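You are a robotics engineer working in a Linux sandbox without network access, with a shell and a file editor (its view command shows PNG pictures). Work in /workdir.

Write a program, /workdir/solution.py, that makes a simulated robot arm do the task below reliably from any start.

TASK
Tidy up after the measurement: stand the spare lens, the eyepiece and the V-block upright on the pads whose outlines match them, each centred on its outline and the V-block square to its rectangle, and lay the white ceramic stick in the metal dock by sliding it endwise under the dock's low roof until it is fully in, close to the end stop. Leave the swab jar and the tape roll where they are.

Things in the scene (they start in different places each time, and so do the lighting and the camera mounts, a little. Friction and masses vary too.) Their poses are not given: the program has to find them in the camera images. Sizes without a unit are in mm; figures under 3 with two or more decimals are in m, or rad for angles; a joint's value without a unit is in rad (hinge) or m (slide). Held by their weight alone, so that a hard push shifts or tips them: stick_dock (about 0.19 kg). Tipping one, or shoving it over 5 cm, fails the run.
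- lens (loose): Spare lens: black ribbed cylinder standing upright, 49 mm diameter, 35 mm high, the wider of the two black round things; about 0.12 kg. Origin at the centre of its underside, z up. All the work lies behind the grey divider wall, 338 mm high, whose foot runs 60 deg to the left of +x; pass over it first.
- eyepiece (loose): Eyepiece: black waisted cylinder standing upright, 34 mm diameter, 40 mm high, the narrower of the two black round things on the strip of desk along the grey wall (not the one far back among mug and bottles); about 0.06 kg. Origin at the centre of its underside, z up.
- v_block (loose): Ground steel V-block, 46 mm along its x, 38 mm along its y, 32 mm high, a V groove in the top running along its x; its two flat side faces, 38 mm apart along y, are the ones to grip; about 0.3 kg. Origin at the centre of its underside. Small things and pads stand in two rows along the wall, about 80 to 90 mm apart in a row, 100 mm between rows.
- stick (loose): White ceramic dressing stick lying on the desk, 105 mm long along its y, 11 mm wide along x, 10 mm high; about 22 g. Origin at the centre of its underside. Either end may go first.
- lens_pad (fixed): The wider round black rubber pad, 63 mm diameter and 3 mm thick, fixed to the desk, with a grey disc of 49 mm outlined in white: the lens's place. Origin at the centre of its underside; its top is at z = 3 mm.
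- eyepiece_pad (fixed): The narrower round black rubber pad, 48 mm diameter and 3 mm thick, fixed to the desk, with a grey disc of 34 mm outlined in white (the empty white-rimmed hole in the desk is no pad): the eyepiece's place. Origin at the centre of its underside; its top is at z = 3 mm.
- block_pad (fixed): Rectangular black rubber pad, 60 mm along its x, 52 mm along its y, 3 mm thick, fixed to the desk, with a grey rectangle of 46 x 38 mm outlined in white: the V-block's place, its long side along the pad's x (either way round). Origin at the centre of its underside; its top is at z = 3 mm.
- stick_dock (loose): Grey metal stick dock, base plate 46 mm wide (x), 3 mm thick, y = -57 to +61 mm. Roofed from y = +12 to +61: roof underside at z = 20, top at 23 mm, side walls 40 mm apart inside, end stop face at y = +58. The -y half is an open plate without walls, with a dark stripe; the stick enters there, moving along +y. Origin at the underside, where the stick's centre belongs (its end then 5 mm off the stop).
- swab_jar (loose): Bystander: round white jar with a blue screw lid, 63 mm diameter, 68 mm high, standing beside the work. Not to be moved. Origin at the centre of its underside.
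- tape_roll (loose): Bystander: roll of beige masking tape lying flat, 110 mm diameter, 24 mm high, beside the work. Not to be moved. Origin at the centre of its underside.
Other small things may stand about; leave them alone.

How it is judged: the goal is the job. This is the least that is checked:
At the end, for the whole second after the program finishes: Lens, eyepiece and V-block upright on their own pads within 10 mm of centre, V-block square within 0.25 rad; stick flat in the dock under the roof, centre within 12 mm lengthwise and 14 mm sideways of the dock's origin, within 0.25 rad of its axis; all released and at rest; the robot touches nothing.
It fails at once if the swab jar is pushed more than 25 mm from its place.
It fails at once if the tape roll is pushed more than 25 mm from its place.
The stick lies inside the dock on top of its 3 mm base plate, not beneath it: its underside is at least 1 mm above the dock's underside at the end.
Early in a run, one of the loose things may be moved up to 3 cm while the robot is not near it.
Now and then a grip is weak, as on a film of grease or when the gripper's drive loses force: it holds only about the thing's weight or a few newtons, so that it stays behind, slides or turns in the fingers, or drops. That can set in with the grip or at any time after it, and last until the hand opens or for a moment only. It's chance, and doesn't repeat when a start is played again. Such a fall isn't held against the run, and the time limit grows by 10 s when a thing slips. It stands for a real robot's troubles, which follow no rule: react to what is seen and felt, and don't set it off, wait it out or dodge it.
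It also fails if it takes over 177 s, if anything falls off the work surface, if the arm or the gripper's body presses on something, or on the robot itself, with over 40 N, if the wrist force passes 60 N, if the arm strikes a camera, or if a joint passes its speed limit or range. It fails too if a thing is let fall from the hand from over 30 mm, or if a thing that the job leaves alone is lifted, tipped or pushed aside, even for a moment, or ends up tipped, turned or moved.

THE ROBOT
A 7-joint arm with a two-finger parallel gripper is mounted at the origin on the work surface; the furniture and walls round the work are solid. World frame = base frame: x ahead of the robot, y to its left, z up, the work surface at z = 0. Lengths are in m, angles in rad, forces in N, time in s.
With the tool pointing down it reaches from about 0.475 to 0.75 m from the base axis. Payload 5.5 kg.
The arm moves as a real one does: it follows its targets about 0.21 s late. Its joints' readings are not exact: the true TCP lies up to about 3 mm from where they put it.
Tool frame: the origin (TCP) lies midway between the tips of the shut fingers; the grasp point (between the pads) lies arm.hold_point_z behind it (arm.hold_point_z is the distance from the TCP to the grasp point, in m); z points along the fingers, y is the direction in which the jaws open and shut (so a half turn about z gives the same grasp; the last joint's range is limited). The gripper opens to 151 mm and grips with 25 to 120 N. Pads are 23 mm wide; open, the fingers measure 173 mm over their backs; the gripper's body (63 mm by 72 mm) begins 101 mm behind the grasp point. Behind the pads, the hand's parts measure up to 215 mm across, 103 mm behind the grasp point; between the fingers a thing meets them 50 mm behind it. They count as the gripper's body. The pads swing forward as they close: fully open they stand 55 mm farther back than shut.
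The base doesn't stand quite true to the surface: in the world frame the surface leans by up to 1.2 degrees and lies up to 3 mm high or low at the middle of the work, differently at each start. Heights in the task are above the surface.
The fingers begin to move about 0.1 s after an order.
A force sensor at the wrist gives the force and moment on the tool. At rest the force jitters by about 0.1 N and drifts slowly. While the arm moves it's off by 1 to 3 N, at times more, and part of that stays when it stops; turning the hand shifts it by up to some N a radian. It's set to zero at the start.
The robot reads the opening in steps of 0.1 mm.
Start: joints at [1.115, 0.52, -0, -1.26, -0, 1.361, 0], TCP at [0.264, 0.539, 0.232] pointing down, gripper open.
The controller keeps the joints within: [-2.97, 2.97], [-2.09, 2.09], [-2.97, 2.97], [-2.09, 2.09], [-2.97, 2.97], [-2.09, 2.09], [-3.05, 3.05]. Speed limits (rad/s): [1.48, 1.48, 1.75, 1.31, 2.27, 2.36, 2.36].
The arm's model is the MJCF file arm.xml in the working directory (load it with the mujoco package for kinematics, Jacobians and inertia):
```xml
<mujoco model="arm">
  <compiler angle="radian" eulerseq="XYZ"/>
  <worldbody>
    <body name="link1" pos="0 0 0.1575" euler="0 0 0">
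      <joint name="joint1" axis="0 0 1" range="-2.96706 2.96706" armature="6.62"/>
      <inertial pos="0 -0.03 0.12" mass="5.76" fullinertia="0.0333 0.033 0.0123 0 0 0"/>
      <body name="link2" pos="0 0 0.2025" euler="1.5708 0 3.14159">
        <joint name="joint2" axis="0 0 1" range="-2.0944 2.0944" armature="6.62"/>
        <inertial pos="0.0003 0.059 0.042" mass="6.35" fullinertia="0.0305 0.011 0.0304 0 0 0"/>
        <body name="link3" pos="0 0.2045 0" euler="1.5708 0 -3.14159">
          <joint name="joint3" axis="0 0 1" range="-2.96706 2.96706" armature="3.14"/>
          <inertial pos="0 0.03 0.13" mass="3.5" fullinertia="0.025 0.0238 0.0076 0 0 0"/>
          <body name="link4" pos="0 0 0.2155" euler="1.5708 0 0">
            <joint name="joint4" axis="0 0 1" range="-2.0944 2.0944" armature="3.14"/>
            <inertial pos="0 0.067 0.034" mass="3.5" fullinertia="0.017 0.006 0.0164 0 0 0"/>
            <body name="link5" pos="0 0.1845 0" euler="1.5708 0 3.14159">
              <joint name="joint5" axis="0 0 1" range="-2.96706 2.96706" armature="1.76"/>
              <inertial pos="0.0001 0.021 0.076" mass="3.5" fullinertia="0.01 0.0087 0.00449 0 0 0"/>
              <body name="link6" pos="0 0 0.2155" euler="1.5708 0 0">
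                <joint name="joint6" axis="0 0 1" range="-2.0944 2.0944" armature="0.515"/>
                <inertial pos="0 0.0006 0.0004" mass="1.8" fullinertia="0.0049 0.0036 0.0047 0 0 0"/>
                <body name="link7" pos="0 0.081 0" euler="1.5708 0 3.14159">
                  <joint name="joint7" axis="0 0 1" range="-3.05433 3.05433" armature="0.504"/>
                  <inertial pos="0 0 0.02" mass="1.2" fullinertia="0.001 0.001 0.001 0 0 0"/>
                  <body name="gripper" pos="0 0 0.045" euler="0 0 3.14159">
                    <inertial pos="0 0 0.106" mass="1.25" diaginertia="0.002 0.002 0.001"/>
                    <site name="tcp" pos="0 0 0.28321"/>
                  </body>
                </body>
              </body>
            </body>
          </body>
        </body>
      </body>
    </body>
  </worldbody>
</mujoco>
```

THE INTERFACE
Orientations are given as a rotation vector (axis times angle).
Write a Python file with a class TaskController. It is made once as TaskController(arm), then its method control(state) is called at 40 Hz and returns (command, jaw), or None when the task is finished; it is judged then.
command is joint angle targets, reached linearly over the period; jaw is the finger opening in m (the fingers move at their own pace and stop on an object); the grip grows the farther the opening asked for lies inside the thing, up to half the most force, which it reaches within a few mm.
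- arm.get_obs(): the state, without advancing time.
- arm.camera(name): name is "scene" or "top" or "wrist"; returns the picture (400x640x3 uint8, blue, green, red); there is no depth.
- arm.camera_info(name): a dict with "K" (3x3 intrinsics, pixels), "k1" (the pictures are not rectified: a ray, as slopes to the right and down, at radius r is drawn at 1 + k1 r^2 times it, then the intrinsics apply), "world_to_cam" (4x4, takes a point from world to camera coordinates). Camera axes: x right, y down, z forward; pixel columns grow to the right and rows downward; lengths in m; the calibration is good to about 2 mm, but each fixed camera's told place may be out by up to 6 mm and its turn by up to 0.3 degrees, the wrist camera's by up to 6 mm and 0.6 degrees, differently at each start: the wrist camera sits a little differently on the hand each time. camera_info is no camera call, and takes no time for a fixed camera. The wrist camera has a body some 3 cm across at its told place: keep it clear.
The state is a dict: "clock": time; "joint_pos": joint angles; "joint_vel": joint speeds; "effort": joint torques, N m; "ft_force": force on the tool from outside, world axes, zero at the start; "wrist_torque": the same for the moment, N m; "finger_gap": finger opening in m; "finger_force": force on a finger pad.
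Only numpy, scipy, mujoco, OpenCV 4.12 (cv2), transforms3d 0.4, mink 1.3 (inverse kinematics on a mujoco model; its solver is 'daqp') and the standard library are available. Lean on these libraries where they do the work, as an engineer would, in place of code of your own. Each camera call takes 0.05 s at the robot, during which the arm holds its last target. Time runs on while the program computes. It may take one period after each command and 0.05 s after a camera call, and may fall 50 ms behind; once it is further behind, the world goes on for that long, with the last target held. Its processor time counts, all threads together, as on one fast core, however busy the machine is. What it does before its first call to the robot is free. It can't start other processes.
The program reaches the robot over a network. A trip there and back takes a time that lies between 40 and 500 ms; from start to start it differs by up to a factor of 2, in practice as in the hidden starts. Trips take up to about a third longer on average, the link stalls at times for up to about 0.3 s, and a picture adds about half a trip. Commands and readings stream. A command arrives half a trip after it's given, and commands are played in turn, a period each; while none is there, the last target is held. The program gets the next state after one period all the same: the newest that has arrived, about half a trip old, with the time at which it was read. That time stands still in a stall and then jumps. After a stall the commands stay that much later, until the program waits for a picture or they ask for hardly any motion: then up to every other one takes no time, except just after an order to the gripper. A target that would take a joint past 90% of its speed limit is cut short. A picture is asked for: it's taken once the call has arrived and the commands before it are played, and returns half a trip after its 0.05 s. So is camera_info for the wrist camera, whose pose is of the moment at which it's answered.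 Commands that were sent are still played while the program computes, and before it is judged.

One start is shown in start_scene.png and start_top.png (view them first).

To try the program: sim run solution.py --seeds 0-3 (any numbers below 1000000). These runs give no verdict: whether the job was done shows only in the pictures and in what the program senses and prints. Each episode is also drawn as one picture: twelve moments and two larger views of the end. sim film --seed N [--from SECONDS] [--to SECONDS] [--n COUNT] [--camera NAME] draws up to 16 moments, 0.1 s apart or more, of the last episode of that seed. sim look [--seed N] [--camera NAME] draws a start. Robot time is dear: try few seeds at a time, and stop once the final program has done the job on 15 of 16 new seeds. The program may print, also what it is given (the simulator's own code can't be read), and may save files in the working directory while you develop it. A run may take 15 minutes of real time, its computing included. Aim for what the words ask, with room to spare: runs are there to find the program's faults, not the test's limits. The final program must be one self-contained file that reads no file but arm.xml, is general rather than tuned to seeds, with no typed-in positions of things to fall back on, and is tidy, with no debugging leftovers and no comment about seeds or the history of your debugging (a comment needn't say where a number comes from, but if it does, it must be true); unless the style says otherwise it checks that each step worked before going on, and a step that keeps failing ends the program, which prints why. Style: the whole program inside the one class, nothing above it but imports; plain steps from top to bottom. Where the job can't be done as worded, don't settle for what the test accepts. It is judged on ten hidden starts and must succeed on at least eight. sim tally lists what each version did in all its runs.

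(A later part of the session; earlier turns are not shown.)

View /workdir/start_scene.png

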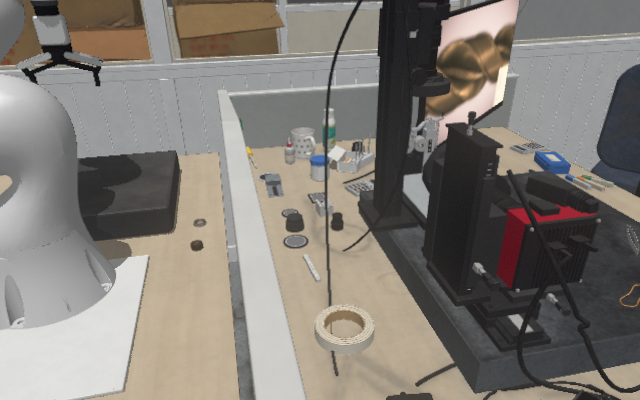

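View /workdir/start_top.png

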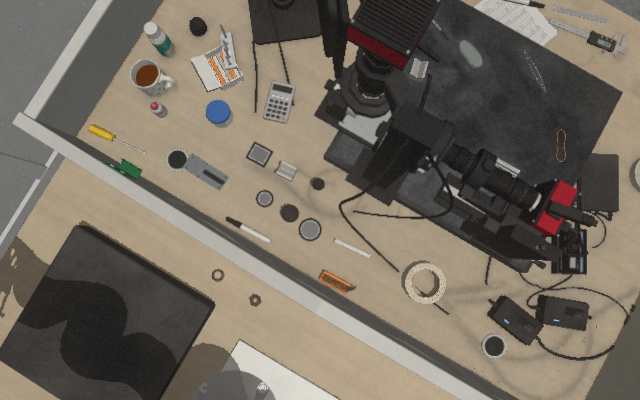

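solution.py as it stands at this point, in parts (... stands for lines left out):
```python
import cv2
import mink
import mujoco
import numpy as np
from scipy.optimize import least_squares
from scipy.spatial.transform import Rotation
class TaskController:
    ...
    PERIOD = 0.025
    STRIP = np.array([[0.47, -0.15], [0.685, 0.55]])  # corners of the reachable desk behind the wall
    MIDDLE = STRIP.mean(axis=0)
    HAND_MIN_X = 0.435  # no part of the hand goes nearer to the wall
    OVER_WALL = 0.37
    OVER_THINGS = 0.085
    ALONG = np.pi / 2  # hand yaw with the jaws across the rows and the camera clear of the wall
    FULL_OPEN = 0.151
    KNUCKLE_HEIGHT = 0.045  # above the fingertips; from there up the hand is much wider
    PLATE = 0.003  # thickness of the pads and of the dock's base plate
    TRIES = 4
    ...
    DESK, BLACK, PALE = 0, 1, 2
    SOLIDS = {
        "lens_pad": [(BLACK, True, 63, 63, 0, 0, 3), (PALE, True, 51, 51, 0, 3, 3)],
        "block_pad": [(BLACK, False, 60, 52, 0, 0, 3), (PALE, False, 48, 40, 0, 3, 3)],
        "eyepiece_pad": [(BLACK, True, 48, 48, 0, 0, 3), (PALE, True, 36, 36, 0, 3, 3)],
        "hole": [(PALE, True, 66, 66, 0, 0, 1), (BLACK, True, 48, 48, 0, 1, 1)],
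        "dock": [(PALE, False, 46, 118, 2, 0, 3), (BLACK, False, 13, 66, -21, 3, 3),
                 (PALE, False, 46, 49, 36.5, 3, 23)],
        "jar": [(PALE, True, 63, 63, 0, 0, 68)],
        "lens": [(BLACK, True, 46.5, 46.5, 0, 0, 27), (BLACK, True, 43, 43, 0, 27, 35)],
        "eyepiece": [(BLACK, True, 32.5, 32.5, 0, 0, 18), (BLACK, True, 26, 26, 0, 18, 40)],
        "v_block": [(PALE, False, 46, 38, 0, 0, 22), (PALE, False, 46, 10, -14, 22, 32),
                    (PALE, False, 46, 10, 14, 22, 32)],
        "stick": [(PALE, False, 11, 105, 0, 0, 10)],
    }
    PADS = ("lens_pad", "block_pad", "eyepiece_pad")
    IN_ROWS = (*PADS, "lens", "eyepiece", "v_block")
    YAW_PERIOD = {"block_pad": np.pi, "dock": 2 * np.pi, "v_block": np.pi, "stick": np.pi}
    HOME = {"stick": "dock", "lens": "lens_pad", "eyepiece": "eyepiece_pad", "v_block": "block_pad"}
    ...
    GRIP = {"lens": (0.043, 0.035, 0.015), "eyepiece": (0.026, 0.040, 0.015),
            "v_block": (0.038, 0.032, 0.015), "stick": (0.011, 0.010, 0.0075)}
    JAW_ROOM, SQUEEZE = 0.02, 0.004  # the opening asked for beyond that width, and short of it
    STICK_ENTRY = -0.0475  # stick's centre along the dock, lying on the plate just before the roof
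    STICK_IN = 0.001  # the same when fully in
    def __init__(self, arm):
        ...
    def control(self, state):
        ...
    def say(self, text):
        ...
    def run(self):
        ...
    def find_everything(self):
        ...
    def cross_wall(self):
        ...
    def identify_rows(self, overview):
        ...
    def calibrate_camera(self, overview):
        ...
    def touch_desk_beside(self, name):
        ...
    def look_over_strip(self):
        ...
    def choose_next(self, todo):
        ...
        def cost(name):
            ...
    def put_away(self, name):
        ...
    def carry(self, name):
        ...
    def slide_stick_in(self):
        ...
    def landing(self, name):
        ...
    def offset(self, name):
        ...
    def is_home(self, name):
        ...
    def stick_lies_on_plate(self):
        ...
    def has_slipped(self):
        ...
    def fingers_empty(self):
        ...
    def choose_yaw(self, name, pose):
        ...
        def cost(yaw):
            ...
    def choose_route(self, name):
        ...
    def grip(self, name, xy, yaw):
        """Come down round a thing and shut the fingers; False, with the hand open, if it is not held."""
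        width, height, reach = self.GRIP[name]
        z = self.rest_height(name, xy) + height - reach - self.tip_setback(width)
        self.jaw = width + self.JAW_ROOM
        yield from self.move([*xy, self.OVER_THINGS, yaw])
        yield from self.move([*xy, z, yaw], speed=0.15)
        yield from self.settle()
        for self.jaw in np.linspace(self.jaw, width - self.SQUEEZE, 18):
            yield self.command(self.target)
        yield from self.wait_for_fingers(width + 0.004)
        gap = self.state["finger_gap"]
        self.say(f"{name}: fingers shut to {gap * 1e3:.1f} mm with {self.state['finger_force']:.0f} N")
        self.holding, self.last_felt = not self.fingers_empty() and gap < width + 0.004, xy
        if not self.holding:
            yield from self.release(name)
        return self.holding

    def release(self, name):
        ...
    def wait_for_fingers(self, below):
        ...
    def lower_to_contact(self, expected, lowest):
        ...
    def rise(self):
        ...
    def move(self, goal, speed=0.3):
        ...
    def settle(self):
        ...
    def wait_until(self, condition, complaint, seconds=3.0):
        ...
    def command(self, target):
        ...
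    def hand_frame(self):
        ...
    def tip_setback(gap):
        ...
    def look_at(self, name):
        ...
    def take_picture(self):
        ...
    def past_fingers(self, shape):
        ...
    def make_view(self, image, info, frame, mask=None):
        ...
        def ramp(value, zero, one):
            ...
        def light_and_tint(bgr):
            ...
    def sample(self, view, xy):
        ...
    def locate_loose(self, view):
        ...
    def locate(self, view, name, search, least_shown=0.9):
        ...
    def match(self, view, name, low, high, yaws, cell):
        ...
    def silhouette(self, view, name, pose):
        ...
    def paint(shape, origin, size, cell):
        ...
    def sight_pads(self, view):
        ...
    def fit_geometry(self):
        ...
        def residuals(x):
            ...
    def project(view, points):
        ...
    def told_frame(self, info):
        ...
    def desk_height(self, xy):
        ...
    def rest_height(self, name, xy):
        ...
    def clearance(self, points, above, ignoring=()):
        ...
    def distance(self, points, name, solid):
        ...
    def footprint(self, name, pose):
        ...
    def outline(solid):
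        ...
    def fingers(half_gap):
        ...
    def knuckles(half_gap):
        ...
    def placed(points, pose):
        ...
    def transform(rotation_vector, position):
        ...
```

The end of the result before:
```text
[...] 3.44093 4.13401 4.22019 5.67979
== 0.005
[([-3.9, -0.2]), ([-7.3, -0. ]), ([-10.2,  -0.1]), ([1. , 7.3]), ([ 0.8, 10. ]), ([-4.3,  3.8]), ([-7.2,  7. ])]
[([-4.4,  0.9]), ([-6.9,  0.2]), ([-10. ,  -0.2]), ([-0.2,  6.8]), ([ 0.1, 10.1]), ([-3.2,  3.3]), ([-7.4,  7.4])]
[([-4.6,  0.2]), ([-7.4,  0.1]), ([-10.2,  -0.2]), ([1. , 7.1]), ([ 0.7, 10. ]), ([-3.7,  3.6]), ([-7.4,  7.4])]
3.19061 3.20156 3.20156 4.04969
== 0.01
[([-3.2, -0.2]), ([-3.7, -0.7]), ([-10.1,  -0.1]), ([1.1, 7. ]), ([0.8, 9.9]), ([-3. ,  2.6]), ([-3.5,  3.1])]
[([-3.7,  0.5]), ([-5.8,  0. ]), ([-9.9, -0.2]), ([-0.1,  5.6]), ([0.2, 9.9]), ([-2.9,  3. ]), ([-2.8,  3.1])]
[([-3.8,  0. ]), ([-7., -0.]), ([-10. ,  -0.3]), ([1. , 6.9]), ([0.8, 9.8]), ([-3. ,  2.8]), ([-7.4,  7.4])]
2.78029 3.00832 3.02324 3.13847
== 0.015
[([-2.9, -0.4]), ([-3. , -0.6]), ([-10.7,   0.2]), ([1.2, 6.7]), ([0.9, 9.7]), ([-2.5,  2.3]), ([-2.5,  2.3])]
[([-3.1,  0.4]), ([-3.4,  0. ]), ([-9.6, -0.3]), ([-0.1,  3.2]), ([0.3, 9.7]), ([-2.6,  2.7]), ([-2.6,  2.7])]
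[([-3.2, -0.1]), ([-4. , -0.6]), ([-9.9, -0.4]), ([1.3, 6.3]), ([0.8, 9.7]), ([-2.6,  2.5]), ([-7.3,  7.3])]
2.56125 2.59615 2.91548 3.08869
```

```bash
cd /workdir; sed -i -E "s/scores -= [0-9.]+ \*/scores -= 0.005 */" solution.py; cat solution.py; awk 'length>120' solution.py | wc -l
```

```text
import cv2
import mink
import mujoco
import numpy as np
from scipy.optimize import least_squares
from scipy.spatial.transform import Rotation


class TaskController:
    """Stands three parts on their pads and slides the stick into its dock.

    Everything is in the strip frame: the base frame turned so that x points across the divider
    wall and y along it. A thing's pose is (x, y, yaw), the hand's is (x, y, z, yaw).
    Steps are generators that yield one command per period; run() lists them in order.
    """

    PERIOD = 0.025
    STRIP = np.array([[0.47, -0.15], [0.685, 0.55]])  # corners of the reachable desk behind the wall
    MIDDLE = STRIP.mean(axis=0)
    HAND_MIN_X = 0.435  # no part of the hand goes nearer to the wall
    OVER_WALL = 0.37
    OVER_THINGS = 0.085
    ALONG = np.pi / 2  # hand yaw with the jaws across the rows and the camera clear of the wall
    FULL_OPEN = 0.151
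    KNUCKLE_HEIGHT = 0.045  # above the fingertips; from there up the hand is much wider
    PLATE = 0.003  # thickness of the pads and of the dock's base plate
    TRIES = 4

    # Solids: (colour, round?, size x, size y, centre y, bottom, top) in mm, in painting order.
    # The things are listed from the lowest layer up.
    DESK, BLACK, PALE = 0, 1, 2
    SOLIDS = {
        "lens_pad": [(BLACK, True, 63, 63, 0, 0, 3), (PALE, True, 51, 51, 0, 3, 3)],
        "block_pad": [(BLACK, False, 60, 52, 0, 0, 3), (PALE, False, 48, 40, 0, 3, 3)],
        "eyepiece_pad": [(BLACK, True, 48, 48, 0, 0, 3), (PALE, True, 36, 36, 0, 3, 3)],
        "hole": [(PALE, True, 66, 66, 0, 0, 1), (BLACK, True, 48, 48, 0, 1, 1)],
        "dock": [(PALE, False, 46, 118, 2, 0, 3), (BLACK, False, 13, 66, -21, 3, 3),
                 (PALE, False, 46, 49, 36.5, 3, 23)],
        "jar": [(PALE, True, 63, 63, 0, 0, 68)],
        "lens": [(BLACK, True, 46.5, 46.5, 0, 0, 27), (BLACK, True, 43, 43, 0, 27, 35)],
        "eyepiece": [(BLACK, True, 32.5, 32.5, 0, 0, 18), (BLACK, True, 26, 26, 0, 18, 40)],
        "v_block": [(PALE, False, 46, 38, 0, 0, 22), (PALE, False, 46, 10, -14, 22, 32),
                    (PALE, False, 46, 10, 14, 22, 32)],
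        "stick": [(PALE, False, 11, 105, 0, 0, 10)],
    }
    PADS = ("lens_pad", "block_pad", "eyepiece_pad")
    IN_ROWS = (*PADS, "lens", "eyepiece", "v_block")
    YAW_PERIOD = {"block_pad": np.pi, "dock": 2 * np.pi, "v_block": np.pi, "stick": np.pi}
    HOME = {"stick": "dock", "lens": "lens_pad", "eyepiece": "eyepiece_pad", "v_block": "block_pad"}
    # Grips: (width between the jaws, height of the thing, how far the fingertips reach down it).
    GRIP = {"lens": (0.043, 0.035, 0.015), "eyepiece": (0.026, 0.040, 0.015),
            "v_block": (0.038, 0.032, 0.015), "stick": (0.011, 0.010, 0.0075)}
    JAW_ROOM, SQUEEZE = 0.02, 0.004  # the opening asked for beyond that width, and short of it
    STICK_ENTRY = -0.0475  # stick's centre along the dock, lying on the plate just before the roof
    STICK_IN = 0.001  # the same when fully in

    def __init__(self, arm):
        cv2.setNumThreads(1)
        self.arm = arm
        self.model = mujoco.MjModel.from_xml_path("arm.xml")
        self.data = mujoco.MjData(self.model)
        self.ik = mink.Configuration(self.model)
        self.reach = mink.FrameTask("tcp", "site", position_cost=1.0, orientation_cost=1.0)
        self.elbow_up = mink.PostureTask(self.model, cost=[0, 0, 0.3, 0, 0, 0, 0])
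        self.elbow_up.set_target(np.zeros(7))
        self.strip_to_world = self.transform([0, 0, -np.pi / 6], [0, 0, 0])
        self.jaw = self.FULL_OPEN
        self.holding = False
        self.last_felt = None  # where the fingers last felt the thing between them
        self.poses = {}
        self.top_matches = {}  # how well each thing fitted in the top camera's picture
        self.plane = np.zeros(3)  # desk height at the middle of the strip, and its two slopes
        self.sightings = []  # (pad, hand frame, direction in the wrist camera)
        self.touches = []  # points at which the fingertips met the desk
        self.steps = self.run()

    def control(self, state):
        self.state = state
        if self.holding and state["finger_force"] > 1.0:
            self.last_felt = self.hand_frame()[:2, 3]
        try:
            return next(self.steps, None)
        except RuntimeError as reason:
            self.say(f"stopped: {reason}")
            return None

    def say(self, text):
        print(f"{self.state['clock']:6.1f} s  {text}")

    # ---------------------------------------------------------------- the job

    def run(self):
        self.find_everything()
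        yield from self.cross_wall()
        overview = yield from self.take_picture()
        self.identify_rows(overview)
        yield from self.calibrate_camera(overview)
        for name in sorted(("dock", "stick"), key=lambda n: -self.poses[n][1]):
            yield from self.touch_desk_beside(name)
        for _ in range(self.TRIES):
            yield from self.look_over_strip()
            todo = [name for name in self.HOME if not self.is_home(name)]
            handled = False
            while todo:
                name = self.choose_next(todo)
                handled |= yield from self.put_away(name)
                todo.remove(name)
            if not handled:
                self.say("done: everything is in its place")
                return
        raise RuntimeError("things do not stay in their places")

    def find_everything(self):
        """Rough poses from the top camera, and the wrist camera's told mounting."""
        self.ik.update(self.state["joint_pos"])
        hand = self.hand_frame()
        self.target = np.r_[hand[:3, 3], np.arctan2(hand[1, 0], hand[0, 0])]
        self.wrist_info = self.arm.camera_info("wrist")
        self.mount = self.told_mount = np.linalg.inv(hand) @ self.told_frame(self.wrist_info)
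        info = self.arm.camera_info("top")
        for _ in range(self.TRIES):
            view = self.make_view(self.arm.camera("top"), info, self.told_frame(info))
            self.top_matches = {name: self.locate(view, name, None) for name in self.SOLIDS}
            missing = [name for name in ("dock", "stick", "jar") if not self.top_matches[name]]
            if not missing:
                return
        raise RuntimeError(f"the top camera does not show {missing}")

    def cross_wall(self):
        """Rise while swinging towards the wall, then pass over it to the middle of the strip."""
        start, middle = self.target[:2], self.MIDDLE
        before_wall = 0.7 * start + 0.3 * middle
        before_wall *= np.linalg.norm(start) / np.linalg.norm(before_wall)
        yield from self.move([*before_wall, self.OVER_WALL, self.ALONG / 2], speed=0.35)
        yield from self.move([*middle, self.OVER_WALL, -self.ALONG], speed=0.35)

    def identify_rows(self, overview):
        """Search for the pads and parts again with the wrist camera, and trust the camera that fits better."""
        from_top = {name: self.poses.pop(name) for name in self.IN_ROWS if name in self.poses}
        worst = min([self.locate(overview, name, None) for name in self.IN_ROWS])
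        worst_from_top = min(self.top_matches[name] for name in self.IN_ROWS)
        if worst_from_top > worst:
            self.poses.update(from_top)
        elif not worst:
            raise RuntimeError("neither camera shows all the pads and parts")

    def calibrate_camera(self, overview):
        """See the pads from opposite sides, which tells their places from the mounting's error."""
        views = [overview]
        for yaw in (-self.ALONG, 0.0, self.ALONG):
            yield from self.move([*self.target[:2], 0.16, yaw])
            views.append((yield from self.take_picture()))
        for _ in range(2):
            self.sightings = []
            for view in views:
                view["frame"] = view["hand"] @ self.mount
                self.sight_pads(view)
            misfit = self.fit_geometry()
        if {pad for pad, _, _ in self.sightings} != set(self.PADS) or misfit > 0.003:
            raise RuntimeError("the wrist camera's views of the pads do not agree")
        for name in self.SOLIDS:
            if name in self.poses and name not in self.PADS:
                self.locate(overview, name, 0.045)
        self.say(f"camera calibrated on {len(self.sightings)} sightings, misfit {misfit * 1e3:.1f} mm")

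    def touch_desk_beside(self, name):
        """Measure the desk's height with the shut fingers on a bare spot in line with a thing."""
        self.jaw = 0.0
        view = yield from self.look_at(name)
        self.sight_pads(view)
        spots = self.poses[name][:2] + np.mgrid[-0.01:0.051:0.01, -0.11:0.111:0.01].reshape(2, -1).T
        tips = spots[:, None] + np.mgrid[-0.018:0.019:0.003, -0.018:0.019:0.003].reshape(2, -1).T
        colours, seen = self.sample(view, tips)
        bare = (colours[..., self.DESK] * seen).mean(axis=1) > 0.97
        bare &= self.clearance(tips, above=0.0) > 0.004
        bare &= self.clearance(spots[:, None] + self.knuckles(0.0)[:, ::-1], self.KNUCKLE_HEIGHT) > 0.012
        if not bare.any():
            raise RuntimeError(f"no bare desk to touch beside the {name}")
        spot = min(spots[bare], key=lambda p: np.linalg.norm((p - self.poses[name][:2]) * [3, 1]))
        desk, doubt = self.desk_height(spot), 0.009 if self.touches else 0.012
        yield from self.move([*spot, self.OVER_THINGS, self.ALONG])
        yield from self.move([*spot, desk + doubt, self.ALONG])
        if not (yield from self.lower_to_contact(desk, desk - 0.012)):
            raise RuntimeError(f"the desk was not felt beside the {name}")
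        self.touches.append(self.target[:3].copy())
        self.say(f"desk felt {(self.target[2] - desk) * 1e3:+.1f} mm from where it was expected")
        self.fit_geometry()

    def look_over_strip(self):
        """Bring the poses of all the loose things up to date."""
        yield from self.rise()
        self.jaw = self.FULL_OPEN
        yield from self.move([*self.MIDDLE, 0.24, self.ALONG])
        self.locate_loose((yield from self.take_picture()))

    def choose_next(self, todo):
        """A thing whose place is free; of those, the nearest one with the lowest way there."""
        def cost(name):
            room = self.clearance(self.footprint(name, self.landing(name)), 2 * self.PLATE, (name, "dock"))
            _, lift = self.choose_route(name)
            return max(0.008 - room, 0.0), lift > 0.03, np.linalg.norm(self.poses[name][:2] - self.target[:2])
        return min(todo, key=cost)

    def put_away(self, name):
        """Look, act and look again until the thing is seen in its place; True if it had to be handled."""
        self.jaw = self.GRIP[name][0] + self.JAW_ROOM
        if name == "stick":
            yield from self.look_at("dock")
        yield from self.look_at(name)
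        astray = not self.is_home(name)
        for _ in range(self.TRIES + (name == "stick")):
            if self.is_home(name):
                break
            if name == "stick" and self.stick_lies_on_plate():
                yield from self.slide_stick_in()
            else:
                yield from self.carry(name)
            yield from self.look_at(name)
        x, y, yaw = self.offset(name)
        report = f"{name} at ({x * 1e3:+.1f}, {y * 1e3:+.1f}) mm, {yaw:+.2f} rad from the {self.HOME[name]}"
        if not self.is_home(name):
            raise RuntimeError(f"{report} after repeated tries")
        self.say(report)
        return astray

    def carry(self, name):
        """Pick a thing up, take it to its place as low as the way allows, and set it down by feel."""
        start, goal = self.poses[name], self.landing(name)
        route, lift = self.choose_route(name)
        pick_yaw, place_yaw = route[0, 2], route[-1, 2]
        if not (yield from self.grip(name, start[:2], pick_yaw)):
            return
        grip_height = self.target[2] - self.rest_height(name, start[:2])
        self.say(f"carrying the {name} {lift * 1e3:.0f} mm above the desk")
        waypoints = [[*xy, self.desk_height(xy) + grip_height + lift, yaw] for *xy, yaw in route]
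        # A thing that has slid in the fingers hangs lower, at most by their reach down it.
        landed = self.desk_height(goal[:2]) + self.PLATE + grip_height
        waypoints.append([*goal[:2], landed + self.GRIP[name][2] + 0.002, place_yaw])
        for waypoint in waypoints:
            yield from self.move(waypoint, speed=0.16)
        felt = yield from self.lower_to_contact(landed, landed - 0.005)
        if self.has_slipped():
            self.say(f"{name} slipped from the fingers")
            self.poses[name] = np.r_[self.last_felt, start[2]]
        else:
            self.say(f"{name} {'felt' if felt else 'not felt'} to land, "
                     f"{(self.target[2] - landed) * 1e3:+.1f} mm from the expected height")
            self.poses[name] = goal
        yield from self.release(name)

    def slide_stick_in(self):
        """Take the stick by its tail, line it up with the dock and slide it under the roof."""
        tail, dock = 0.024, self.poses["dock"]
        stick = np.r_[self.poses["stick"][:2], dock[2] + self.offset("stick")[2]]
        if not (yield from self.grip("stick", self.placed([0, -tail], stick), stick[2] + self.ALONG)):
            return
        grip_height = self.target[2] - self.desk_height(self.target[:2]) + 0.001
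        for along, speed in ((self.offset("stick")[1], 0.03), (self.STICK_IN, 0.04)):
            xy = self.placed([0, along - tail], dock)
            yield from self.move([*xy, self.desk_height(xy) + grip_height, dock[2] + self.ALONG], speed)
        yield from self.settle()
        if self.has_slipped():
            self.say("stick slipped from the fingers")
        self.poses["stick"] = np.r_[self.placed([0, tail], np.r_[self.target[:2], dock[2]]), dock[2]]
        yield from self.release("stick")

    # ---------------------------------------------------------------- choices and checks

    def landing(self, name):
        """The pose in which a carried thing is set down."""
        home = self.poses[self.HOME[name]]
        return np.r_[self.placed([0, self.STICK_ENTRY * (name == "stick")], home), home[2]]

    def offset(self, name):
        """A thing's pose in the frame of its pad or dock."""
        pose, home = self.poses[name], self.poses[self.HOME[name]]
        yaw = (pose[2] - home[2] + np.pi / 2) % np.pi - np.pi / 2
        return (*self.placed(pose[:2] - home[:2], [0, 0, -home[2]]), yaw * (name in self.YAW_PERIOD))

    def is_home(self, name):
        x, y, yaw = self.offset(name)
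        return np.hypot(x, y) < 0.0055 and abs(yaw) < 0.1

    def stick_lies_on_plate(self):
        x, y, yaw = self.offset("stick")
        return abs(x) < 0.012 and -0.055 < y < 0.008 and abs(yaw) < 0.3

    def has_slipped(self):
        return self.holding and self.fingers_empty()

    def fingers_empty(self):
        return self.state["finger_gap"] < self.jaw + 0.0005 and self.state["finger_force"] < 1.0
< truncated lines 293-477 >
...finger_gap"]
        half = max(gap / 2 - 0.008, 0.0)
        tips = np.array([[0.02, side * half, -self.tip_setback(gap)] for side in (-1, 1)])
        (left, row), (right, _) = self.project({"frame": self.mount, **self.wrist_info}, tips)
        inset = 0.22 * (right - left)
        mask = np.zeros(shape[:2], np.uint8)
        mask[:int(row)] = 1
        if half > 0.02:
            cv2.fillConvexPoly(mask, np.int32([[left, row - 1], [right, row - 1],
                                               [right - inset, 290], [left + inset, 290]]), 1)
        return mask

    def make_view(self, image, info, frame, mask=None):
        """Rate each pixel as desk, black or pale. The desk is told by its tint, which shadows leave alone."""
        def ramp(value, zero, one):
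            return np.clip((value - zero) / (one - zero), 0, 1)

        def light_and_tint(bgr):
            return bgr.mean(axis=-1), (bgr[..., 2] - bgr[..., 0]) / (bgr[..., 2] + bgr[..., 0] + 0.02)

        # Highlights are compressed, which would take the tint out of a brightly lit desk.
        levels = np.minimum(np.arange(256, dtype=np.float32), 253) / 255
        image = np.where(levels > 0.8, 0.8 + 0.2 * np.arctanh(np.maximum(levels - 0.8, 0) / 0.2), levels)[image]

        mask = np.ones(image.shape[:2], np.uint8) if mask is None else mask
        view = {"frame": frame, "layers": np.dstack([image, mask]), **info}
        (x0, y0), (x1, y1) = self.STRIP
        colours, seen = self.sample(view, np.mgrid[x0:x1:0.005, y0:y1:0.005].T)
        light, tint = light_and_tint(colours[seen])
        desk_tint = np.percentile(tint, 60)
        bare = abs(tint - desk_tint) < 0.025
        desk_colour = np.median(colours[seen][bare] / light[bare, None], axis=0)
        image /= np.percentile(light[bare], 97)

        # A smudge on the glass veils dark things with the desk's colour; the nearest black shows how much.
        light, tint = light_and_tint(cv2.GaussianBlur(image, (3, 3), 0.5))
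        greyness = desk_tint - cv2.blur(tint, (3, 3))
        valley = light < cv2.erode(light, np.ones((5, 5), np.uint8)) + 0.01
        black = (light < 0.3) | (valley & (light < 0.52) & (greyness > 0.027) & (greyness < 0.077))
        nearest_black = cv2.erode(np.where(black, light, np.float32(1)), np.ones((35, 35), np.uint8))
        veil = cv2.blur(np.clip(nearest_black - 0.18, 0, 0.25) * (nearest_black < 1), (11, 11))[..., None]
        light, tint = light_and_tint(np.maximum(image - veil * desk_colour, 0) / (1 - veil))

        tint = np.where(light < 0.4, cv2.medianBlur(tint, 3), tint)  # it is noisy in the dark
        desk = ramp(tint - desk_tint, -0.065, -0.03) * ramp(light, 0.22, 0.33)
        ratings = np.dstack([desk, (1 - desk) * ramp(light, 0.5, 0.36), (1 - desk) * ramp(light, 0.27, 0.38)])
        # A pixel on a black edge takes its tint from the brighter side, so it is shared out by brightness.
        darkest, brightest = cv2.erode(light, None), cv2.dilate(light, None)
        edge = (darkest < 0.33) & (brightest > 0.45)
        share = (edge * (brightest - light) / (brightest - darkest + 1e-3))[..., None]
        view["layers"][..., :3] = ratings * (1 - share) + np.eye(3, dtype=np.float32)[self.BLACK] * share
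        return view

    def sample(self, view, xy):
        """A view's ratings at a 2-D array of desk points, and whether the camera sees each."""
        pixels = self.project(view, np.dstack([xy, self.desk_height(xy)])).astype(np.float32)
        values = cv2.remap(view["layers"], pixels, None, cv2.INTER_LINEAR)
        return values[..., :3], values[..., 3] > 0.99

    def locate_loose(self, view):
        """Update the loose things that a view shows, and return their names."""
        # A part on its pad shows little of itself, so the pad is measured afresh in the same picture.
        for name, home in self.HOME.items():
            if home in self.PADS and np.hypot(*self.offset(name)[:2]) < 0.015:
                self.locate(view, home, 0.004)
        return [name for name in ("dock", "lens", "eyepiece", "v_block", "stick") if self.locate(view, name, 0.045)]

    def locate(self, view, name, search, least_shown=0.9):
        """Update a thing's pose by matching its silhouette near its last pose (search None: anywhere).

        Returns how well it fits, or 0 if it is not found.
        """
        low, high = self.STRIP
        if search:
            pose = self.poses[name]
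            if not self.sample(view, self.footprint(name, pose)[None])[1].mean() > 0.4:
                return 0.0
            low, high = np.maximum(low, pose[:2] - search), np.minimum(high, pose[:2] + search)
        period = self.YAW_PERIOD.get(name, 0.0)
        yaws = np.arange(-period / 2, period / 2, 0.1) if period else np.zeros(1)
        if search and name in ("dock", "block_pad"):
            yaws = pose[2] + 0.1 * np.arange(-3, 4)
        pose, _, _ = self.match(view, name, low, high, yaws, 0.002)
        yaws = pose[2] + (0.02 * np.arange(-4, 5) if period else np.zeros(1))
        slack = 0.005 if search else 0.02
        pose, match, shown = self.match(view, name, pose[:2] - slack, pose[:2] + slack, yaws, 0.0007 if search else 0.001)
        if match < 0.35 or shown < least_shown:
            return 0.0
        self.poses[name] = pose
        return match

    def match(self, view, name, low, high, yaws, cell):
        """Best pose in a window, how well it fits (1 at best), and the share of the thing in view.

        The picture is laid flat on the desk. A pose scores where the thing's colours explain it
        better than the other known things do, and loses for wrong colour in it or just round it.
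        """
        centre = (low + high) / 2
        shapes = [self.silhouette(view, name, [*centre, yaw]) for yaw in yaws]
        corners = np.vstack([outline for shape in shapes for _, outline in shape])
        rim = int(round(0.004 / cell))
        origin = corners.min(axis=0) - (rim + 1) * cell
        size = np.ceil(np.ptp(corners, axis=0) / cell).astype(int) + 2 * rim + 3
        shifts = np.ceil((high - low) / 2 / cell).astype(int)
        field_origin, field_size = origin - shifts * cell, size + 2 * shifts
        colours, seen = self.sample(view, field_origin + cell * np.mgrid[:field_size[0], :field_size[1]].T)

        others = [(other, self.silhouette(view, other, self.poses[other]))
                  for other in self.SOLIDS if other in self.poses and other != name]
        behind = self.paint([s for _, shape in others for s in shape], field_origin, field_size, cell)
        covers = self.SOLIDS if name in self.PADS else ["stick"] if name == "dock" else []
        hidden = self.paint([s for other, shape in others if other in covers for s in shape],
                            field_origin, field_size, cell) > 0
        explained = np.take_along_axis(colours, behind[..., None], axis=2)
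        gain = colours - explained - 0.5 * (1 - colours)
        gain[..., self.DESK] = explained[..., 0] - 1
        gain[~seen | hidden] = 0

        labels = [self.paint(shape, origin, size, cell) for shape in shapes]
        disc = cv2.getStructuringElement(cv2.MORPH_ELLIPSE, (2 * rim + 1, 2 * rim + 1))
        templates = [np.dstack([(cv2.dilate(label, disc) > 0) & (label == 0), label == self.BLACK,
                                label == self.PALE]).astype(np.float32) for label in labels]
        scores = np.array([cv2.matchTemplate(gain, template, cv2.TM_CCORR) for template in templates])
        if name in ("lens", "eyepiece") and name in self.poses:
            # Black on a black rim fits a range of poses equally well: of those, prefer the expected one.
            places = centre + cell * (np.mgrid[:scores.shape[2], :scores.shape[1]].T - shifts)
            away = np.minimum(np.linalg.norm(places - self.poses[name][:2], axis=-1), 0.01)
            scores -= 0.005 * np.count_nonzero(labels[0]) * away / 0.001
        k, row, col = best = np.unravel_index(scores.argmax(), scores.shape)
        inside, under = labels[k] > 0, np.s_[row:row + size[1], col:col + size[0]]
        telling = inside & (labels[k] != behind[under]) & (seen & ~hidden)[under]
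        evidence = ((colours - explained)[under] * templates[k])[telling].sum()

        peak = scores - (scores[best] - 0.02 * telling.sum() - 1)
        near = np.argwhere(peak > 0)
        near = near[abs(near - best).max(axis=1) <= 5]
        k, row, col = np.average(near, axis=0, weights=peak[tuple(near.T)])
        pose = np.r_[centre + (np.array([col, row]) - shifts) * cell, np.interp(k, range(len(yaws)), yaws)]
        return pose, evidence / max(telling.sum(), 0.1 * inside.sum()), seen[under][inside].mean()

    def silhouette(self, view, name, pose):
        """The coloured outlines that a thing's solids cover on the desk, seen from the camera."""
        eye = view["frame"][:3, 3]
        above_desk = eye[2] - self.desk_height(np.asarray(pose[:2]))
        base = self.rest_height(name, pose[:2]) - self.desk_height(np.asarray(pose[:2]))
        shape = []
        for solid in self.SOLIDS[name]:
            rays = self.placed(self.outline(solid), pose) - eye[:2]
            shape.append((solid[0], np.vstack([eye[:2] + rays * above_desk / (above_desk - base - z / 1e3)
                                               for z in solid[5:]])))
        return shape

    @staticmethod
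    def paint(shape, origin, size, cell):
        label = np.zeros(size[::-1], np.uint8)
        for colour, outline in shape:
            points = (outline - origin) / cell
            points -= 0.4 * np.sign(points - points.mean(axis=0))  # the fill also draws its border
            hull = cv2.convexHull(np.round(points * 16).astype(np.int32))
            cv2.fillConvexPoly(label, hull, colour, shift=4)
        return label

    def sight_pads(self, view):
        """Note the directions in which the wrist camera sees the pads."""
        for pad in self.PADS:
            if self.locate(view, pad, 0.03):
                xy = self.poses[pad][:2]
                point = np.linalg.inv(view["frame"]) @ [*xy, self.desk_height(xy) + self.PLATE, 1]
                self.sightings.append((pad, view["hand"], point[:3]))

    def fit_geometry(self):
        """Fit the camera mounting, desk plane and pad centres to the sightings and touches."""
        spread = np.array([0.006] * 3 + [0.0035] * 3 + [0.004, 0.012, 0.012])

        def residuals(x):
            self.mount = self.told_mount @ self.transform(x[:3], x[3:6])
            self.plane = x[6:9]
            for pad, xy in zip(self.PADS, x[9:].reshape(-1, 2)):
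                self.poses[pad][:2] = xy
            misses = []
            for pad, hand, direction in self.sightings:
                frame, xy = hand @ self.mount, self.poses[pad][:2]
                eye, ray = frame[:3, 3], frame[:3, :3] @ direction
                misses.extend(eye[:2] + ray[:2] * (self.desk_height(xy) + self.PLATE - eye[2]) / ray[2] - xy)
            heights = [point[2] - self.desk_height(point[:2]) for point in self.touches]
            return np.r_[x[:9] / spread, np.array(heights) / 0.0002, np.array(misses) / 0.0003]

        guess = np.r_[np.zeros(9), np.ravel([self.poses[pad][:2] for pad in self.PADS])]
        misses = residuals(least_squares(residuals, guess, x_scale=0.001, loss="soft_l1", f_scale=2.0).x)[9 + len(self.touches):] * 0.0003
        return np.sqrt(np.mean(misses ** 2)) if len(misses) else np.inf

    @staticmethod
    def project(view, points):
        local = (points - view["frame"][:3, 3]) @ view["frame"][:3, :3]
        slopes = local[..., :2] / np.maximum(local[..., 2:], 0.01)
        slopes *= 1 + view["k1"] * np.minimum((slopes ** 2).sum(axis=-1, keepdims=True), 2.0)
        return slopes * np.diag(view["K"])[:2] + view["K"][:2, 2]

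    def told_frame(self, info):
        return np.linalg.inv(info["world_to_cam"] @ self.strip_to_world)

    # ---------------------------------------------------------------- geometry

    def desk_height(self, xy):
        return self.plane[0] + (xy - self.MIDDLE) @ self.plane[1:]

    def rest_height(self, name, xy):
        """Height of a thing's underside: on the desk, or on a pad or the dock's plate."""
        xy = np.asarray(xy)
        supports = [n for n in (*self.PADS, "dock") if name in self.HOME and n in self.poses]
        raised = any(self.distance(xy, n, self.SOLIDS[n][0]) < (0.02 if name == "stick" else 0.0) for n in supports)
        return self.desk_height(xy) + self.PLATE * raised

    def clearance(self, points, above, ignoring=()):
        """Least distance from each set of points to the known solids that stand higher than a height."""
        distances = [self.distance(points, name, solid) for name in self.poses if name not in ignoring
                     for solid in self.SOLIDS[name] if solid[6] / 1e3 + self.PLATE * (name in self.HOME) > above]
        return np.min(distances, axis=(0, -1)) if distances else np.ones(points.shape[:-2])

    def distance(self, points, name, solid):
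        """Signed distance in plan from points to one solid of a thing."""
        pose = self.poses[name]
        local = self.placed(points - pose[:2], [0, 0, -pose[2]]) - [0, solid[4] / 1e3]
        if solid[1]:
            return np.linalg.norm(local, axis=-1) - solid[2] / 2e3
        beyond = abs(local) - np.array(solid[2:4]) / 2e3
        return np.linalg.norm(np.maximum(beyond, 0), axis=-1) + np.minimum(beyond.max(axis=-1), 0)

    def footprint(self, name, pose):
        return self.placed(self.outline(self.SOLIDS[name][0]), pose)

    @staticmethod
    def outline(solid):
        """Points round a solid's plan, in its thing's frame."""
        angles = np.linspace(0, 2 * np.pi, 32, endpoint=False)
        unit = np.c_[np.cos(angles), np.sin(angles)]
        if not solid[1]:
            unit /= abs(unit).max(axis=1, keepdims=True)
        return unit * solid[2:4] / 2e3 + [0, solid[4] / 1e3]

    @staticmethod
    def fingers(half_gap):
        """Points on the backs of the fingers in plan, x towards the camera."""
        return np.array([[x, side * (half_gap + 0.013)] for x in (-0.012, 0, 0.012) for side in (-1, 1)])

    @staticmethod
    def knuckles(half_gap):
        """The same for the links above the fingers."""
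        return np.array([[x, side * (half_gap + 0.04)] for x in (-0.028, 0, 0.028) for side in (-1, -0.5, 0.5, 1)])

    @staticmethod
    def placed(points, pose):
        """Plan points given in the frame of a pose, in the strip frame."""
        x, y = np.moveaxis(np.asarray(points, dtype=float), -1, 0)
        cos, sin = np.cos(pose[2]), np.sin(pose[2])
        return np.stack([pose[0] + cos * x - sin * y, pose[1] + sin * x + cos * y], axis=-1)

    @staticmethod
    def transform(rotation_vector, position):
        frame = np.eye(4)
        frame[:3, :3], frame[:3, 3] = Rotation.from_rotvec(rotation_vector).as_matrix(), position
        return frame
2
```

```bash
cd /workdir; python - <<'E'
s=open('solution.py').read()
def rep(a,b):
    global s
    assert s.count(a)==1,a
    s=s.replace(a,b)
rep('''            room = self.clearance(self.footprint(name, self.landing(name)), 2 * self.PLATE, (name, "dock"))
''','''            place = self.footprint(name, self.landing(name))
            room = self.clearance(place, 2 * self.PLATE, (name, "dock"))
            if name != "stick" and "stick" in todo:  # leave room for the stick's tail before the dock
                room = min(room, cdist(place, self.footprint("stick", self.landing("stick"))).min())
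''')
rep('from scipy.spatial.transform','from scipy.spatial.distance import cdist\nfrom scipy.spatial.transform')
rep('bare spot in line with a thing','bare spot beside a thing')
rep('''        for self.jaw in np.linspace(self.jaw, width - self.SQUEEZE, 18):
''','''        for opening in np.linspace(self.jaw, width - self.SQUEEZE, 18):
            self.jaw = opening
''')
rep('''        slack = 0.005 if search else 0.02
''','''        slack, cell = (0.005, 0.0007) if search else (0.02, 0.001)
''')
rep('yaws, 0.0007 if search else 0.001)','yaws, cell)')
rep('''        misses = residuals(least_squares(residuals, guess, x_scale=0.001, loss="soft_l1", f_scale=2.0).x)[9 + len(self.touches):] * 0.0003
''','''        fit = least_squares(residuals, guess, x_scale=0.001, loss="soft_l1", f_scale=2.0)
        misses = residuals(fit.x)[9 + len(self.touches):] * sighting_spread
''')
rep('''[0.004, 0.012, 0.012])
''','''[0.004, 0.012, 0.012])
        touch_spread, sighting_spread = 0.0002, 0.0003
''')
rep('np.array(heights) / 0.0002, np.array(misses) / 0.0003','np.array(heights) / touch_spread, np.array(misses) / sighting_spread')
rep('''to the sightings and touches."""''','''to the sightings and touches; returns the misfit."""''')
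open('solution.py','w').write(s)
E
awk 'length>120' solution.py; sed -n 293,482p solution.py; sim run solution.py --seeds 100-103 | tee f1.log | grep -v -E "carrying the (lens|eyepiece|v_block) 22|stick 14 mm|fingers shut"
```

```text
        return self.holding and self.fingers_empty()

    def fingers_empty(self):
        return self.state["finger_gap"] < self.jaw + 0.0005 and self.state["finger_force"] < 1.0

    def choose_yaw(self, name, pose):
        """The hand yaw that keeps the fingers clear of other things and the hand clear of the wall."""
        if name in self.YAW_PERIOD:
            yaws = pose[2] + self.ALONG * (name == "stick") + np.pi * np.arange(-2, 3)
            yaws = yaws[abs(yaws - 0.5) <= np.pi / 2 + 0.5]
        else:
            yaws = self.ALONG + np.radians(np.arange(-45, 46, 15))
        half = (self.GRIP[name][0] + self.JAW_ROOM) / 2
        bulk = np.vstack([self.knuckles(half), self.mount[:2, 3] + [0.02, 0]])

        def cost(yaw):
            hand = [*pose[:2], yaw]
            room = min(self.clearance(self.placed(self.fingers(half), hand), 2 * self.PLATE, (name,)),
                       self.clearance(self.placed(self.knuckles(half), hand), self.KNUCKLE_HEIGHT, (name,)))
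            past_limit = self.HAND_MIN_X - self.placed(bulk, hand)[:, 0].min()
            return max(0.012 - room, 0) + 3 * max(past_limit, 0) + 0.002 * abs(yaw - self.ALONG)
        return min(yaws, key=cost)

    def choose_route(self, name):
        """The lowest free way, straight or along a lane, so that a dropped thing falls only a little."""
        start, goal = self.poses[name], self.landing(name)
        a, b = (np.r_[pose[:2], self.choose_yaw(name, pose)] for pose in (start, goal))
        routes = [np.array([a, b])]
        for x in np.arange(0.51, 0.661, 0.005):
            routes.append(np.array([a, [x, *a[1:]], [x, *b[1:]], b]))
        routes.sort(key=lambda route: np.linalg.norm(np.diff(route[:, :2], axis=0), axis=1).sum())
        width, height, reach = self.GRIP[name]
        load = ((self.footprint(name, [0, 0, start[2] - a[2]])[::2], 0.0),
                (self.fingers(width / 2), height - reach),
                (self.knuckles(width / 2), height - reach + self.KNUCKLE_HEIGHT))
        for lift in (reach + 0.007, 0.029, 0.050):
            for route in routes:
                stations = np.vstack([np.linspace(p, q, 2 + int(np.linalg.norm((q - p)[:2]) / 0.008))
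                                      for p, q in zip(route, route[1:])])
                if all(self.clearance(self.placed(points, stations.T[:, :, None]), lift + z - 0.0055,
                                      (name,)).min() > 0.004 for points, z in load):
                    return route, lift
        return routes[0], self.OVER_THINGS

    # ---------------------------------------------------------------- hand and arm

    def grip(self, name, xy, yaw):
        """Come down round a thing and shut the fingers; False, with the hand open, if it is not held."""
        width, height, reach = self.GRIP[name]
        z = self.rest_height(name, xy) + height - reach - self.tip_setback(width)
        self.jaw = width + self.JAW_ROOM
        yield from self.move([*xy, self.OVER_THINGS, yaw])
        yield from self.move([*xy, z, yaw], speed=0.15)
        yield from self.settle()
        for opening in np.linspace(self.jaw, width - self.SQUEEZE, 18):
            self.jaw = opening
            yield self.command(self.target)
        yield from self.wait_for_fingers(width + 0.004)
        gap = self.state["finger_gap"]
        self.say(f"{name}: fingers shut to {gap * 1e3:.1f} mm with {self.state['finger_force']:.0f} N")
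        self.holding, self.last_felt = not self.fingers_empty() and gap < width + 0.004, xy
        if not self.holding:
            yield from self.release(name)
        return self.holding

    def release(self, name):
        self.holding = False
        self.jaw = self.GRIP[name][0] + self.JAW_ROOM
        yield from self.wait_until(lambda: self.state["finger_gap"] > self.jaw - 0.004, "the fingers do not open")

    def wait_for_fingers(self, below):
        """Wait until the gap is under a width and has stopped changing."""
        yield from self.wait_until(lambda: self.state["finger_gap"] < below, None, seconds=1.5)
        gap, since = self.state["finger_gap"], self.state["clock"]
        while self.state["clock"] < since + 0.2:
            if abs(self.state["finger_gap"] - gap) > 0.0003:
                gap, since = self.state["finger_gap"], self.state["clock"]
            yield self.command(self.target)

    def lower_to_contact(self, expected, lowest):
        """Creep down until the wrist feels contact, and stay there; False if it feels none.

        The target never leads the measured height by much, which bounds the force however late
        the readings come.
        """
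        yield from self.settle()
        free = self.state["ft_force"][2]
        mark, since = np.inf, self.state["clock"]
        while not self.has_slipped():
            z = self.hand_frame()[2, 3]
            if z < mark - 0.0005:
                mark, since = z, self.state["clock"]
            if self.state["ft_force"][2] - free > 3.0:
                yield self.command([*self.target[:2], z, self.target[3]])
                return True
            if z < lowest or self.state["clock"] > since + 3.0:
                break
            lead = 0.0014 if self.holding and z > expected + 0.004 else 0.0008
            next_z = max(self.target[2] - lead * self.PERIOD / 0.4, z - lead)
            yield self.command([*self.target[:2], next_z, self.target[3]])
        return False

    def rise(self):
        if self.target[2] < self.OVER_THINGS:
            yield from self.move([*self.target[:2], self.OVER_THINGS, self.target[3]])

    def move(self, goal, speed=0.3):
        """A smooth straight move. It is given up if the thing in the hand is lost."""
        start, step = self.target, np.asarray(goal) - self.target
        distance, turn = np.linalg.norm(step[:3]), abs(step[3])
        duration = max(np.pi / 2 * distance / speed, np.pi / 2 * turn / 1.6,
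                       np.sqrt(6 * distance), np.sqrt(0.8 * turn))
        count = int(duration / self.PERIOD) + 1
        force = self.state["ft_force"]
        for k in range(1, count + 1):
            if self.has_slipped():
                return
            if np.linalg.norm(self.state["ft_force"] - force) > 35:
                raise RuntimeError("the hand ran into something")
            yield self.command(start + step * (1 - np.cos(np.pi * k / count)) / 2)

    def settle(self):
        yield from self.wait_until(lambda: abs(self.state["joint_pos"] - self.ik.q).max() < 0.0006
                                   and abs(self.state["joint_vel"]).max() < 0.01, None, seconds=2.5)
        if np.linalg.norm(self.hand_frame()[:3, 3] - self.target[:3]) > 0.004:
            yield from self.wait_until(lambda: abs(self.state["joint_pos"] - self.ik.q).max() < 0.002,
                                       "the arm does not reach its target")

    def wait_until(self, condition, complaint, seconds=3.0):
        """Hold still until a condition is met; running out of time is an error if there is a complaint."""
        deadline = self.state["clock"] + seconds
        while not condition() and self.state["clock"] < deadline:
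            yield self.command(self.target)
        if complaint and not condition():
            raise RuntimeError(complaint)

    def command(self, target):
        """Joint targets that put the downward-pointing hand at (x, y, z, yaw)."""
        self.target = np.array(target, dtype=float)
        down = Rotation.from_euler("ZX", [self.target[3], np.pi]).as_rotvec()
        self.reach.set_target(mink.SE3.from_matrix(self.strip_to_world @ self.transform(down, self.target[:3])))
        for _ in range(2):
            self.ik.integrate_inplace(mink.solve_ik(self.ik, [self.reach, self.elbow_up], 1.0, "daqp", 1e-8), 1.0)
        return self.ik.q.copy(), self.jaw

    def hand_frame(self):
        """The tool frame according to the latest joint readings."""
        self.data.qpos[:] = self.state["joint_pos"]
        mujoco.mj_kinematics(self.model, self.data)
        frame = np.eye(4)
        frame[:3, :3], frame[:3, 3] = self.data.site("tcp").xmat.reshape(3, 3), self.data.site("tcp").xpos
        return self.strip_to_world.T @ frame

    @staticmethod
    def tip_setback(gap):
        """How far the fingertips stand behind the TCP: they swing on links, slightly splayed when shut."""
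        link, splay = 0.093, 0.009
        return np.sqrt(link ** 2 - splay ** 2) - np.sqrt(link ** 2 - (splay + gap / 2) ** 2)

    # ---------------------------------------------------------------- seeing

    def look_at(self, name):
        """Photograph a thing from above, ahead of the fingers, and update the loose things' poses."""
        yield from self.rise()
        for higher in (0.0, 0.0, 0.08, 0.15):
            x, y = self.poses[name][:2]
            if name in ("dock", "stick"):
                spot = np.array([x, y - 0.06, 0.12])
            else:  # from a little aside, so that a part's top stands out against its pad
                spot = np.array([x + np.copysign(0.06, self.MIDDLE[0] - x), y - 0.055, self.OVER_THINGS])
            yield from self.move([np.clip(spot[0], 0.53, 0.63), spot[1], spot[2] + higher, self.ALONG])
            view = yield from self.take_picture()
            if name in self.locate_loose(view):
                return view
            self.say(f"{name} is not where it was expected")
            self.locate(view, name, 0.15, least_shown=0.3)
        raise RuntimeError(f"the {name} cannot be found standing on the desk")

    def take_picture(self):
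        yield from self.settle()
        image = self.arm.camera("wrist")
        self.state = self.arm.get_obs()
        hand = self.hand_frame()
        view = self.make_view(image, self.wrist_info, hand @ self.mount, self.past_fingers(image.shape))
        view["hand"] = hand
        return view

    def past_fingers(self, shape):
        """Mask of the wrist picture's pixels that the hand does not hide."""
        gap = self.state["finger_gap"]
seed 100: ran (163.08 s, 4.89 s of it while the program computed)
  peaks (forces smoothed over 0.04 s; joint_speed as a share of its limit): {'wrist_N': 19.3, 'joint_speed': 0.65}
  printed:
      16.3 s  camera calibrated on 12 sightings, misfit 0.1 mm
      30.7 s  desk felt -0.3 mm from where it was expected
      44.0 s  desk felt +0.8 mm from where it was expected
      63.7 s  lens felt to land, +1.1 mm from the expected height
      66.9 s  lens at (-2.3, -0.4) mm, +0.00 rad from the lens_pad
      88.8 s  stick felt to land, -2.1 mm from the expected height
     118.2 s  stick at (-0.0, -0.1) mm, +0.03 rad from the dock
     136.3 s  v_block felt to land, +0.2 mm from the expected height
     139.6 s  v_block at (+0.8, +0.6) mm, -0.00 rad from the block_pad
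     155.6 s  eyepiece felt to land, +0.5 mm from the expected height
     158.8 s  eyepiece at (-0.7, +0.3) mm, +0.00 rad from the eyepiece_pad
     161.3 s  done: everything is in its place
seed 101: ran (143.15 s, 4.94 s of it while the program computed)
  peaks (forces smoothed over 0.04 s; joint_speed as a share of its limit): {'wrist_N': 27.81, 'joint_speed': 0.65}
  printed:
      16.1 s  camera calibrated on 12 sightings, misfit 0.1 mm
      30.5 s  desk felt -1.2 mm from where it was expected
      43.9 s  desk felt +0.1 mm from where it was expected
      62.6 s  lens felt to land, +0.7 mm from the expected height
      65.8 s  lens at (-1.0, -0.3) mm, +0.00 rad from the lens_pad
      80.5 s  eyepiece felt to land, +1.2 mm from the expected height
      83.6 s  eyepiece at (-0.3, -0.1) mm, +0.00 rad from the eyepiece_pad
      89.4 s  carrying the v_block 29 mm above the desk
     100.3 s  v_block felt to land, +2.0 mm from the expected height
     103.5 s  v_block at (+0.7, +1.2) mm, -0.00 rad from the block_pad
     126.0 s  stick felt to land, +0.2 mm from the expected height
     138.3 s  stick at (-1.9, -0.1) mm, +0.00 rad from the dock
     141.4 s  done: everything is in its place
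seed 102: ran (146.47 s, 5.33 s of it while the program computed)
  peaks (forces smoothed over 0.04 s; joint_speed as a share of its limit): {'wrist_N': 20.18, 'joint_speed': 0.65}
  printed:
      15.3 s  camera calibrated on 12 sightings, misfit 0.1 mm
      25.2 s  desk felt +4.4 mm from where it was expected
      37.4 s  desk felt +0.5 mm from where it was expected
      46.6 s  carrying the lens 29 mm above the desk
      48.1 s  lens slipped from the fingers
      54.2 s  carrying the lens 29 mm above the desk
      55.7 s  lens slipped from the fingers
      61.7 s  carrying the lens 29 mm above the desk
      72.2 s  lens felt to land, +0.7 mm from the expected height
      75.2 s  lens at (+1.1, +0.9) mm, +0.00 rad from the lens_pad
      88.7 s  v_block felt to land, +1.0 mm from the expected height
      91.7 s  v_block at (+1.3, +0.6) mm, -0.00 rad from the block_pad
     105.6 s  eyepiece felt to land, +1.0 mm from the expected height
     108.8 s  eyepiece at (-0.5, +0.0) mm, +0.00 rad from the eyepiece_pad
     119.0 s  carrying the stick 50 mm above the desk
     129.9 s  stick felt to land, +0.4 mm from the expected height
     141.8 s  stick at (-0.8, -0.8) mm, -0.01 rad from the dock
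     144.8 s  done: everything is in its place
seed 103: ran (126.68 s, 4.45 s of it while the program computed)
  peaks (forces smoothed over 0.04 s; joint_speed as a share of its limit): {'wrist_N': 19.93, 'joint_speed': 0.65}
  printed:
      14.5 s  camera calibrated on 12 sightings, misfit 0.1 mm
      25.8 s  desk felt +1.0 mm from where it was expected
      38.3 s  desk felt -0.9 mm from where it was expected
      54.8 s  lens felt to land, +1.3 mm from the expected height
      57.7 s  lens at (-1.4, -0.5) mm, +0.00 rad from the lens_pad
      71.0 s  v_block felt to land, +0.5 mm from the expected height
      73.8 s  v_block at (+0.2, +0.1) mm, +0.00 rad from the block_pad
      93.8 s  stick felt to land, -0.0 mm from the expected height
     104.9 s  stick at (+0.0, -0.2) mm, -0.00 rad from the dock
     120.1 s  eyepiece felt to land, +1.0 mm from the expected height
     122.8 s  eyepiece at (+0.2, +0.6) mm, +0.00 rad from the eyepiece_pad
     125.1 s  done: everything is in its place
seed 100 drawn, picture: /workdir/pics/film_31_100.png
seed 101 drawn, picture: /workdir/pics/film_31_101.png
seed 102 drawn, picture: /workdir/pics/film_31_102.png
seed 103 drawn, picture: /workdir/pics/film_31_103.png
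4 run
```

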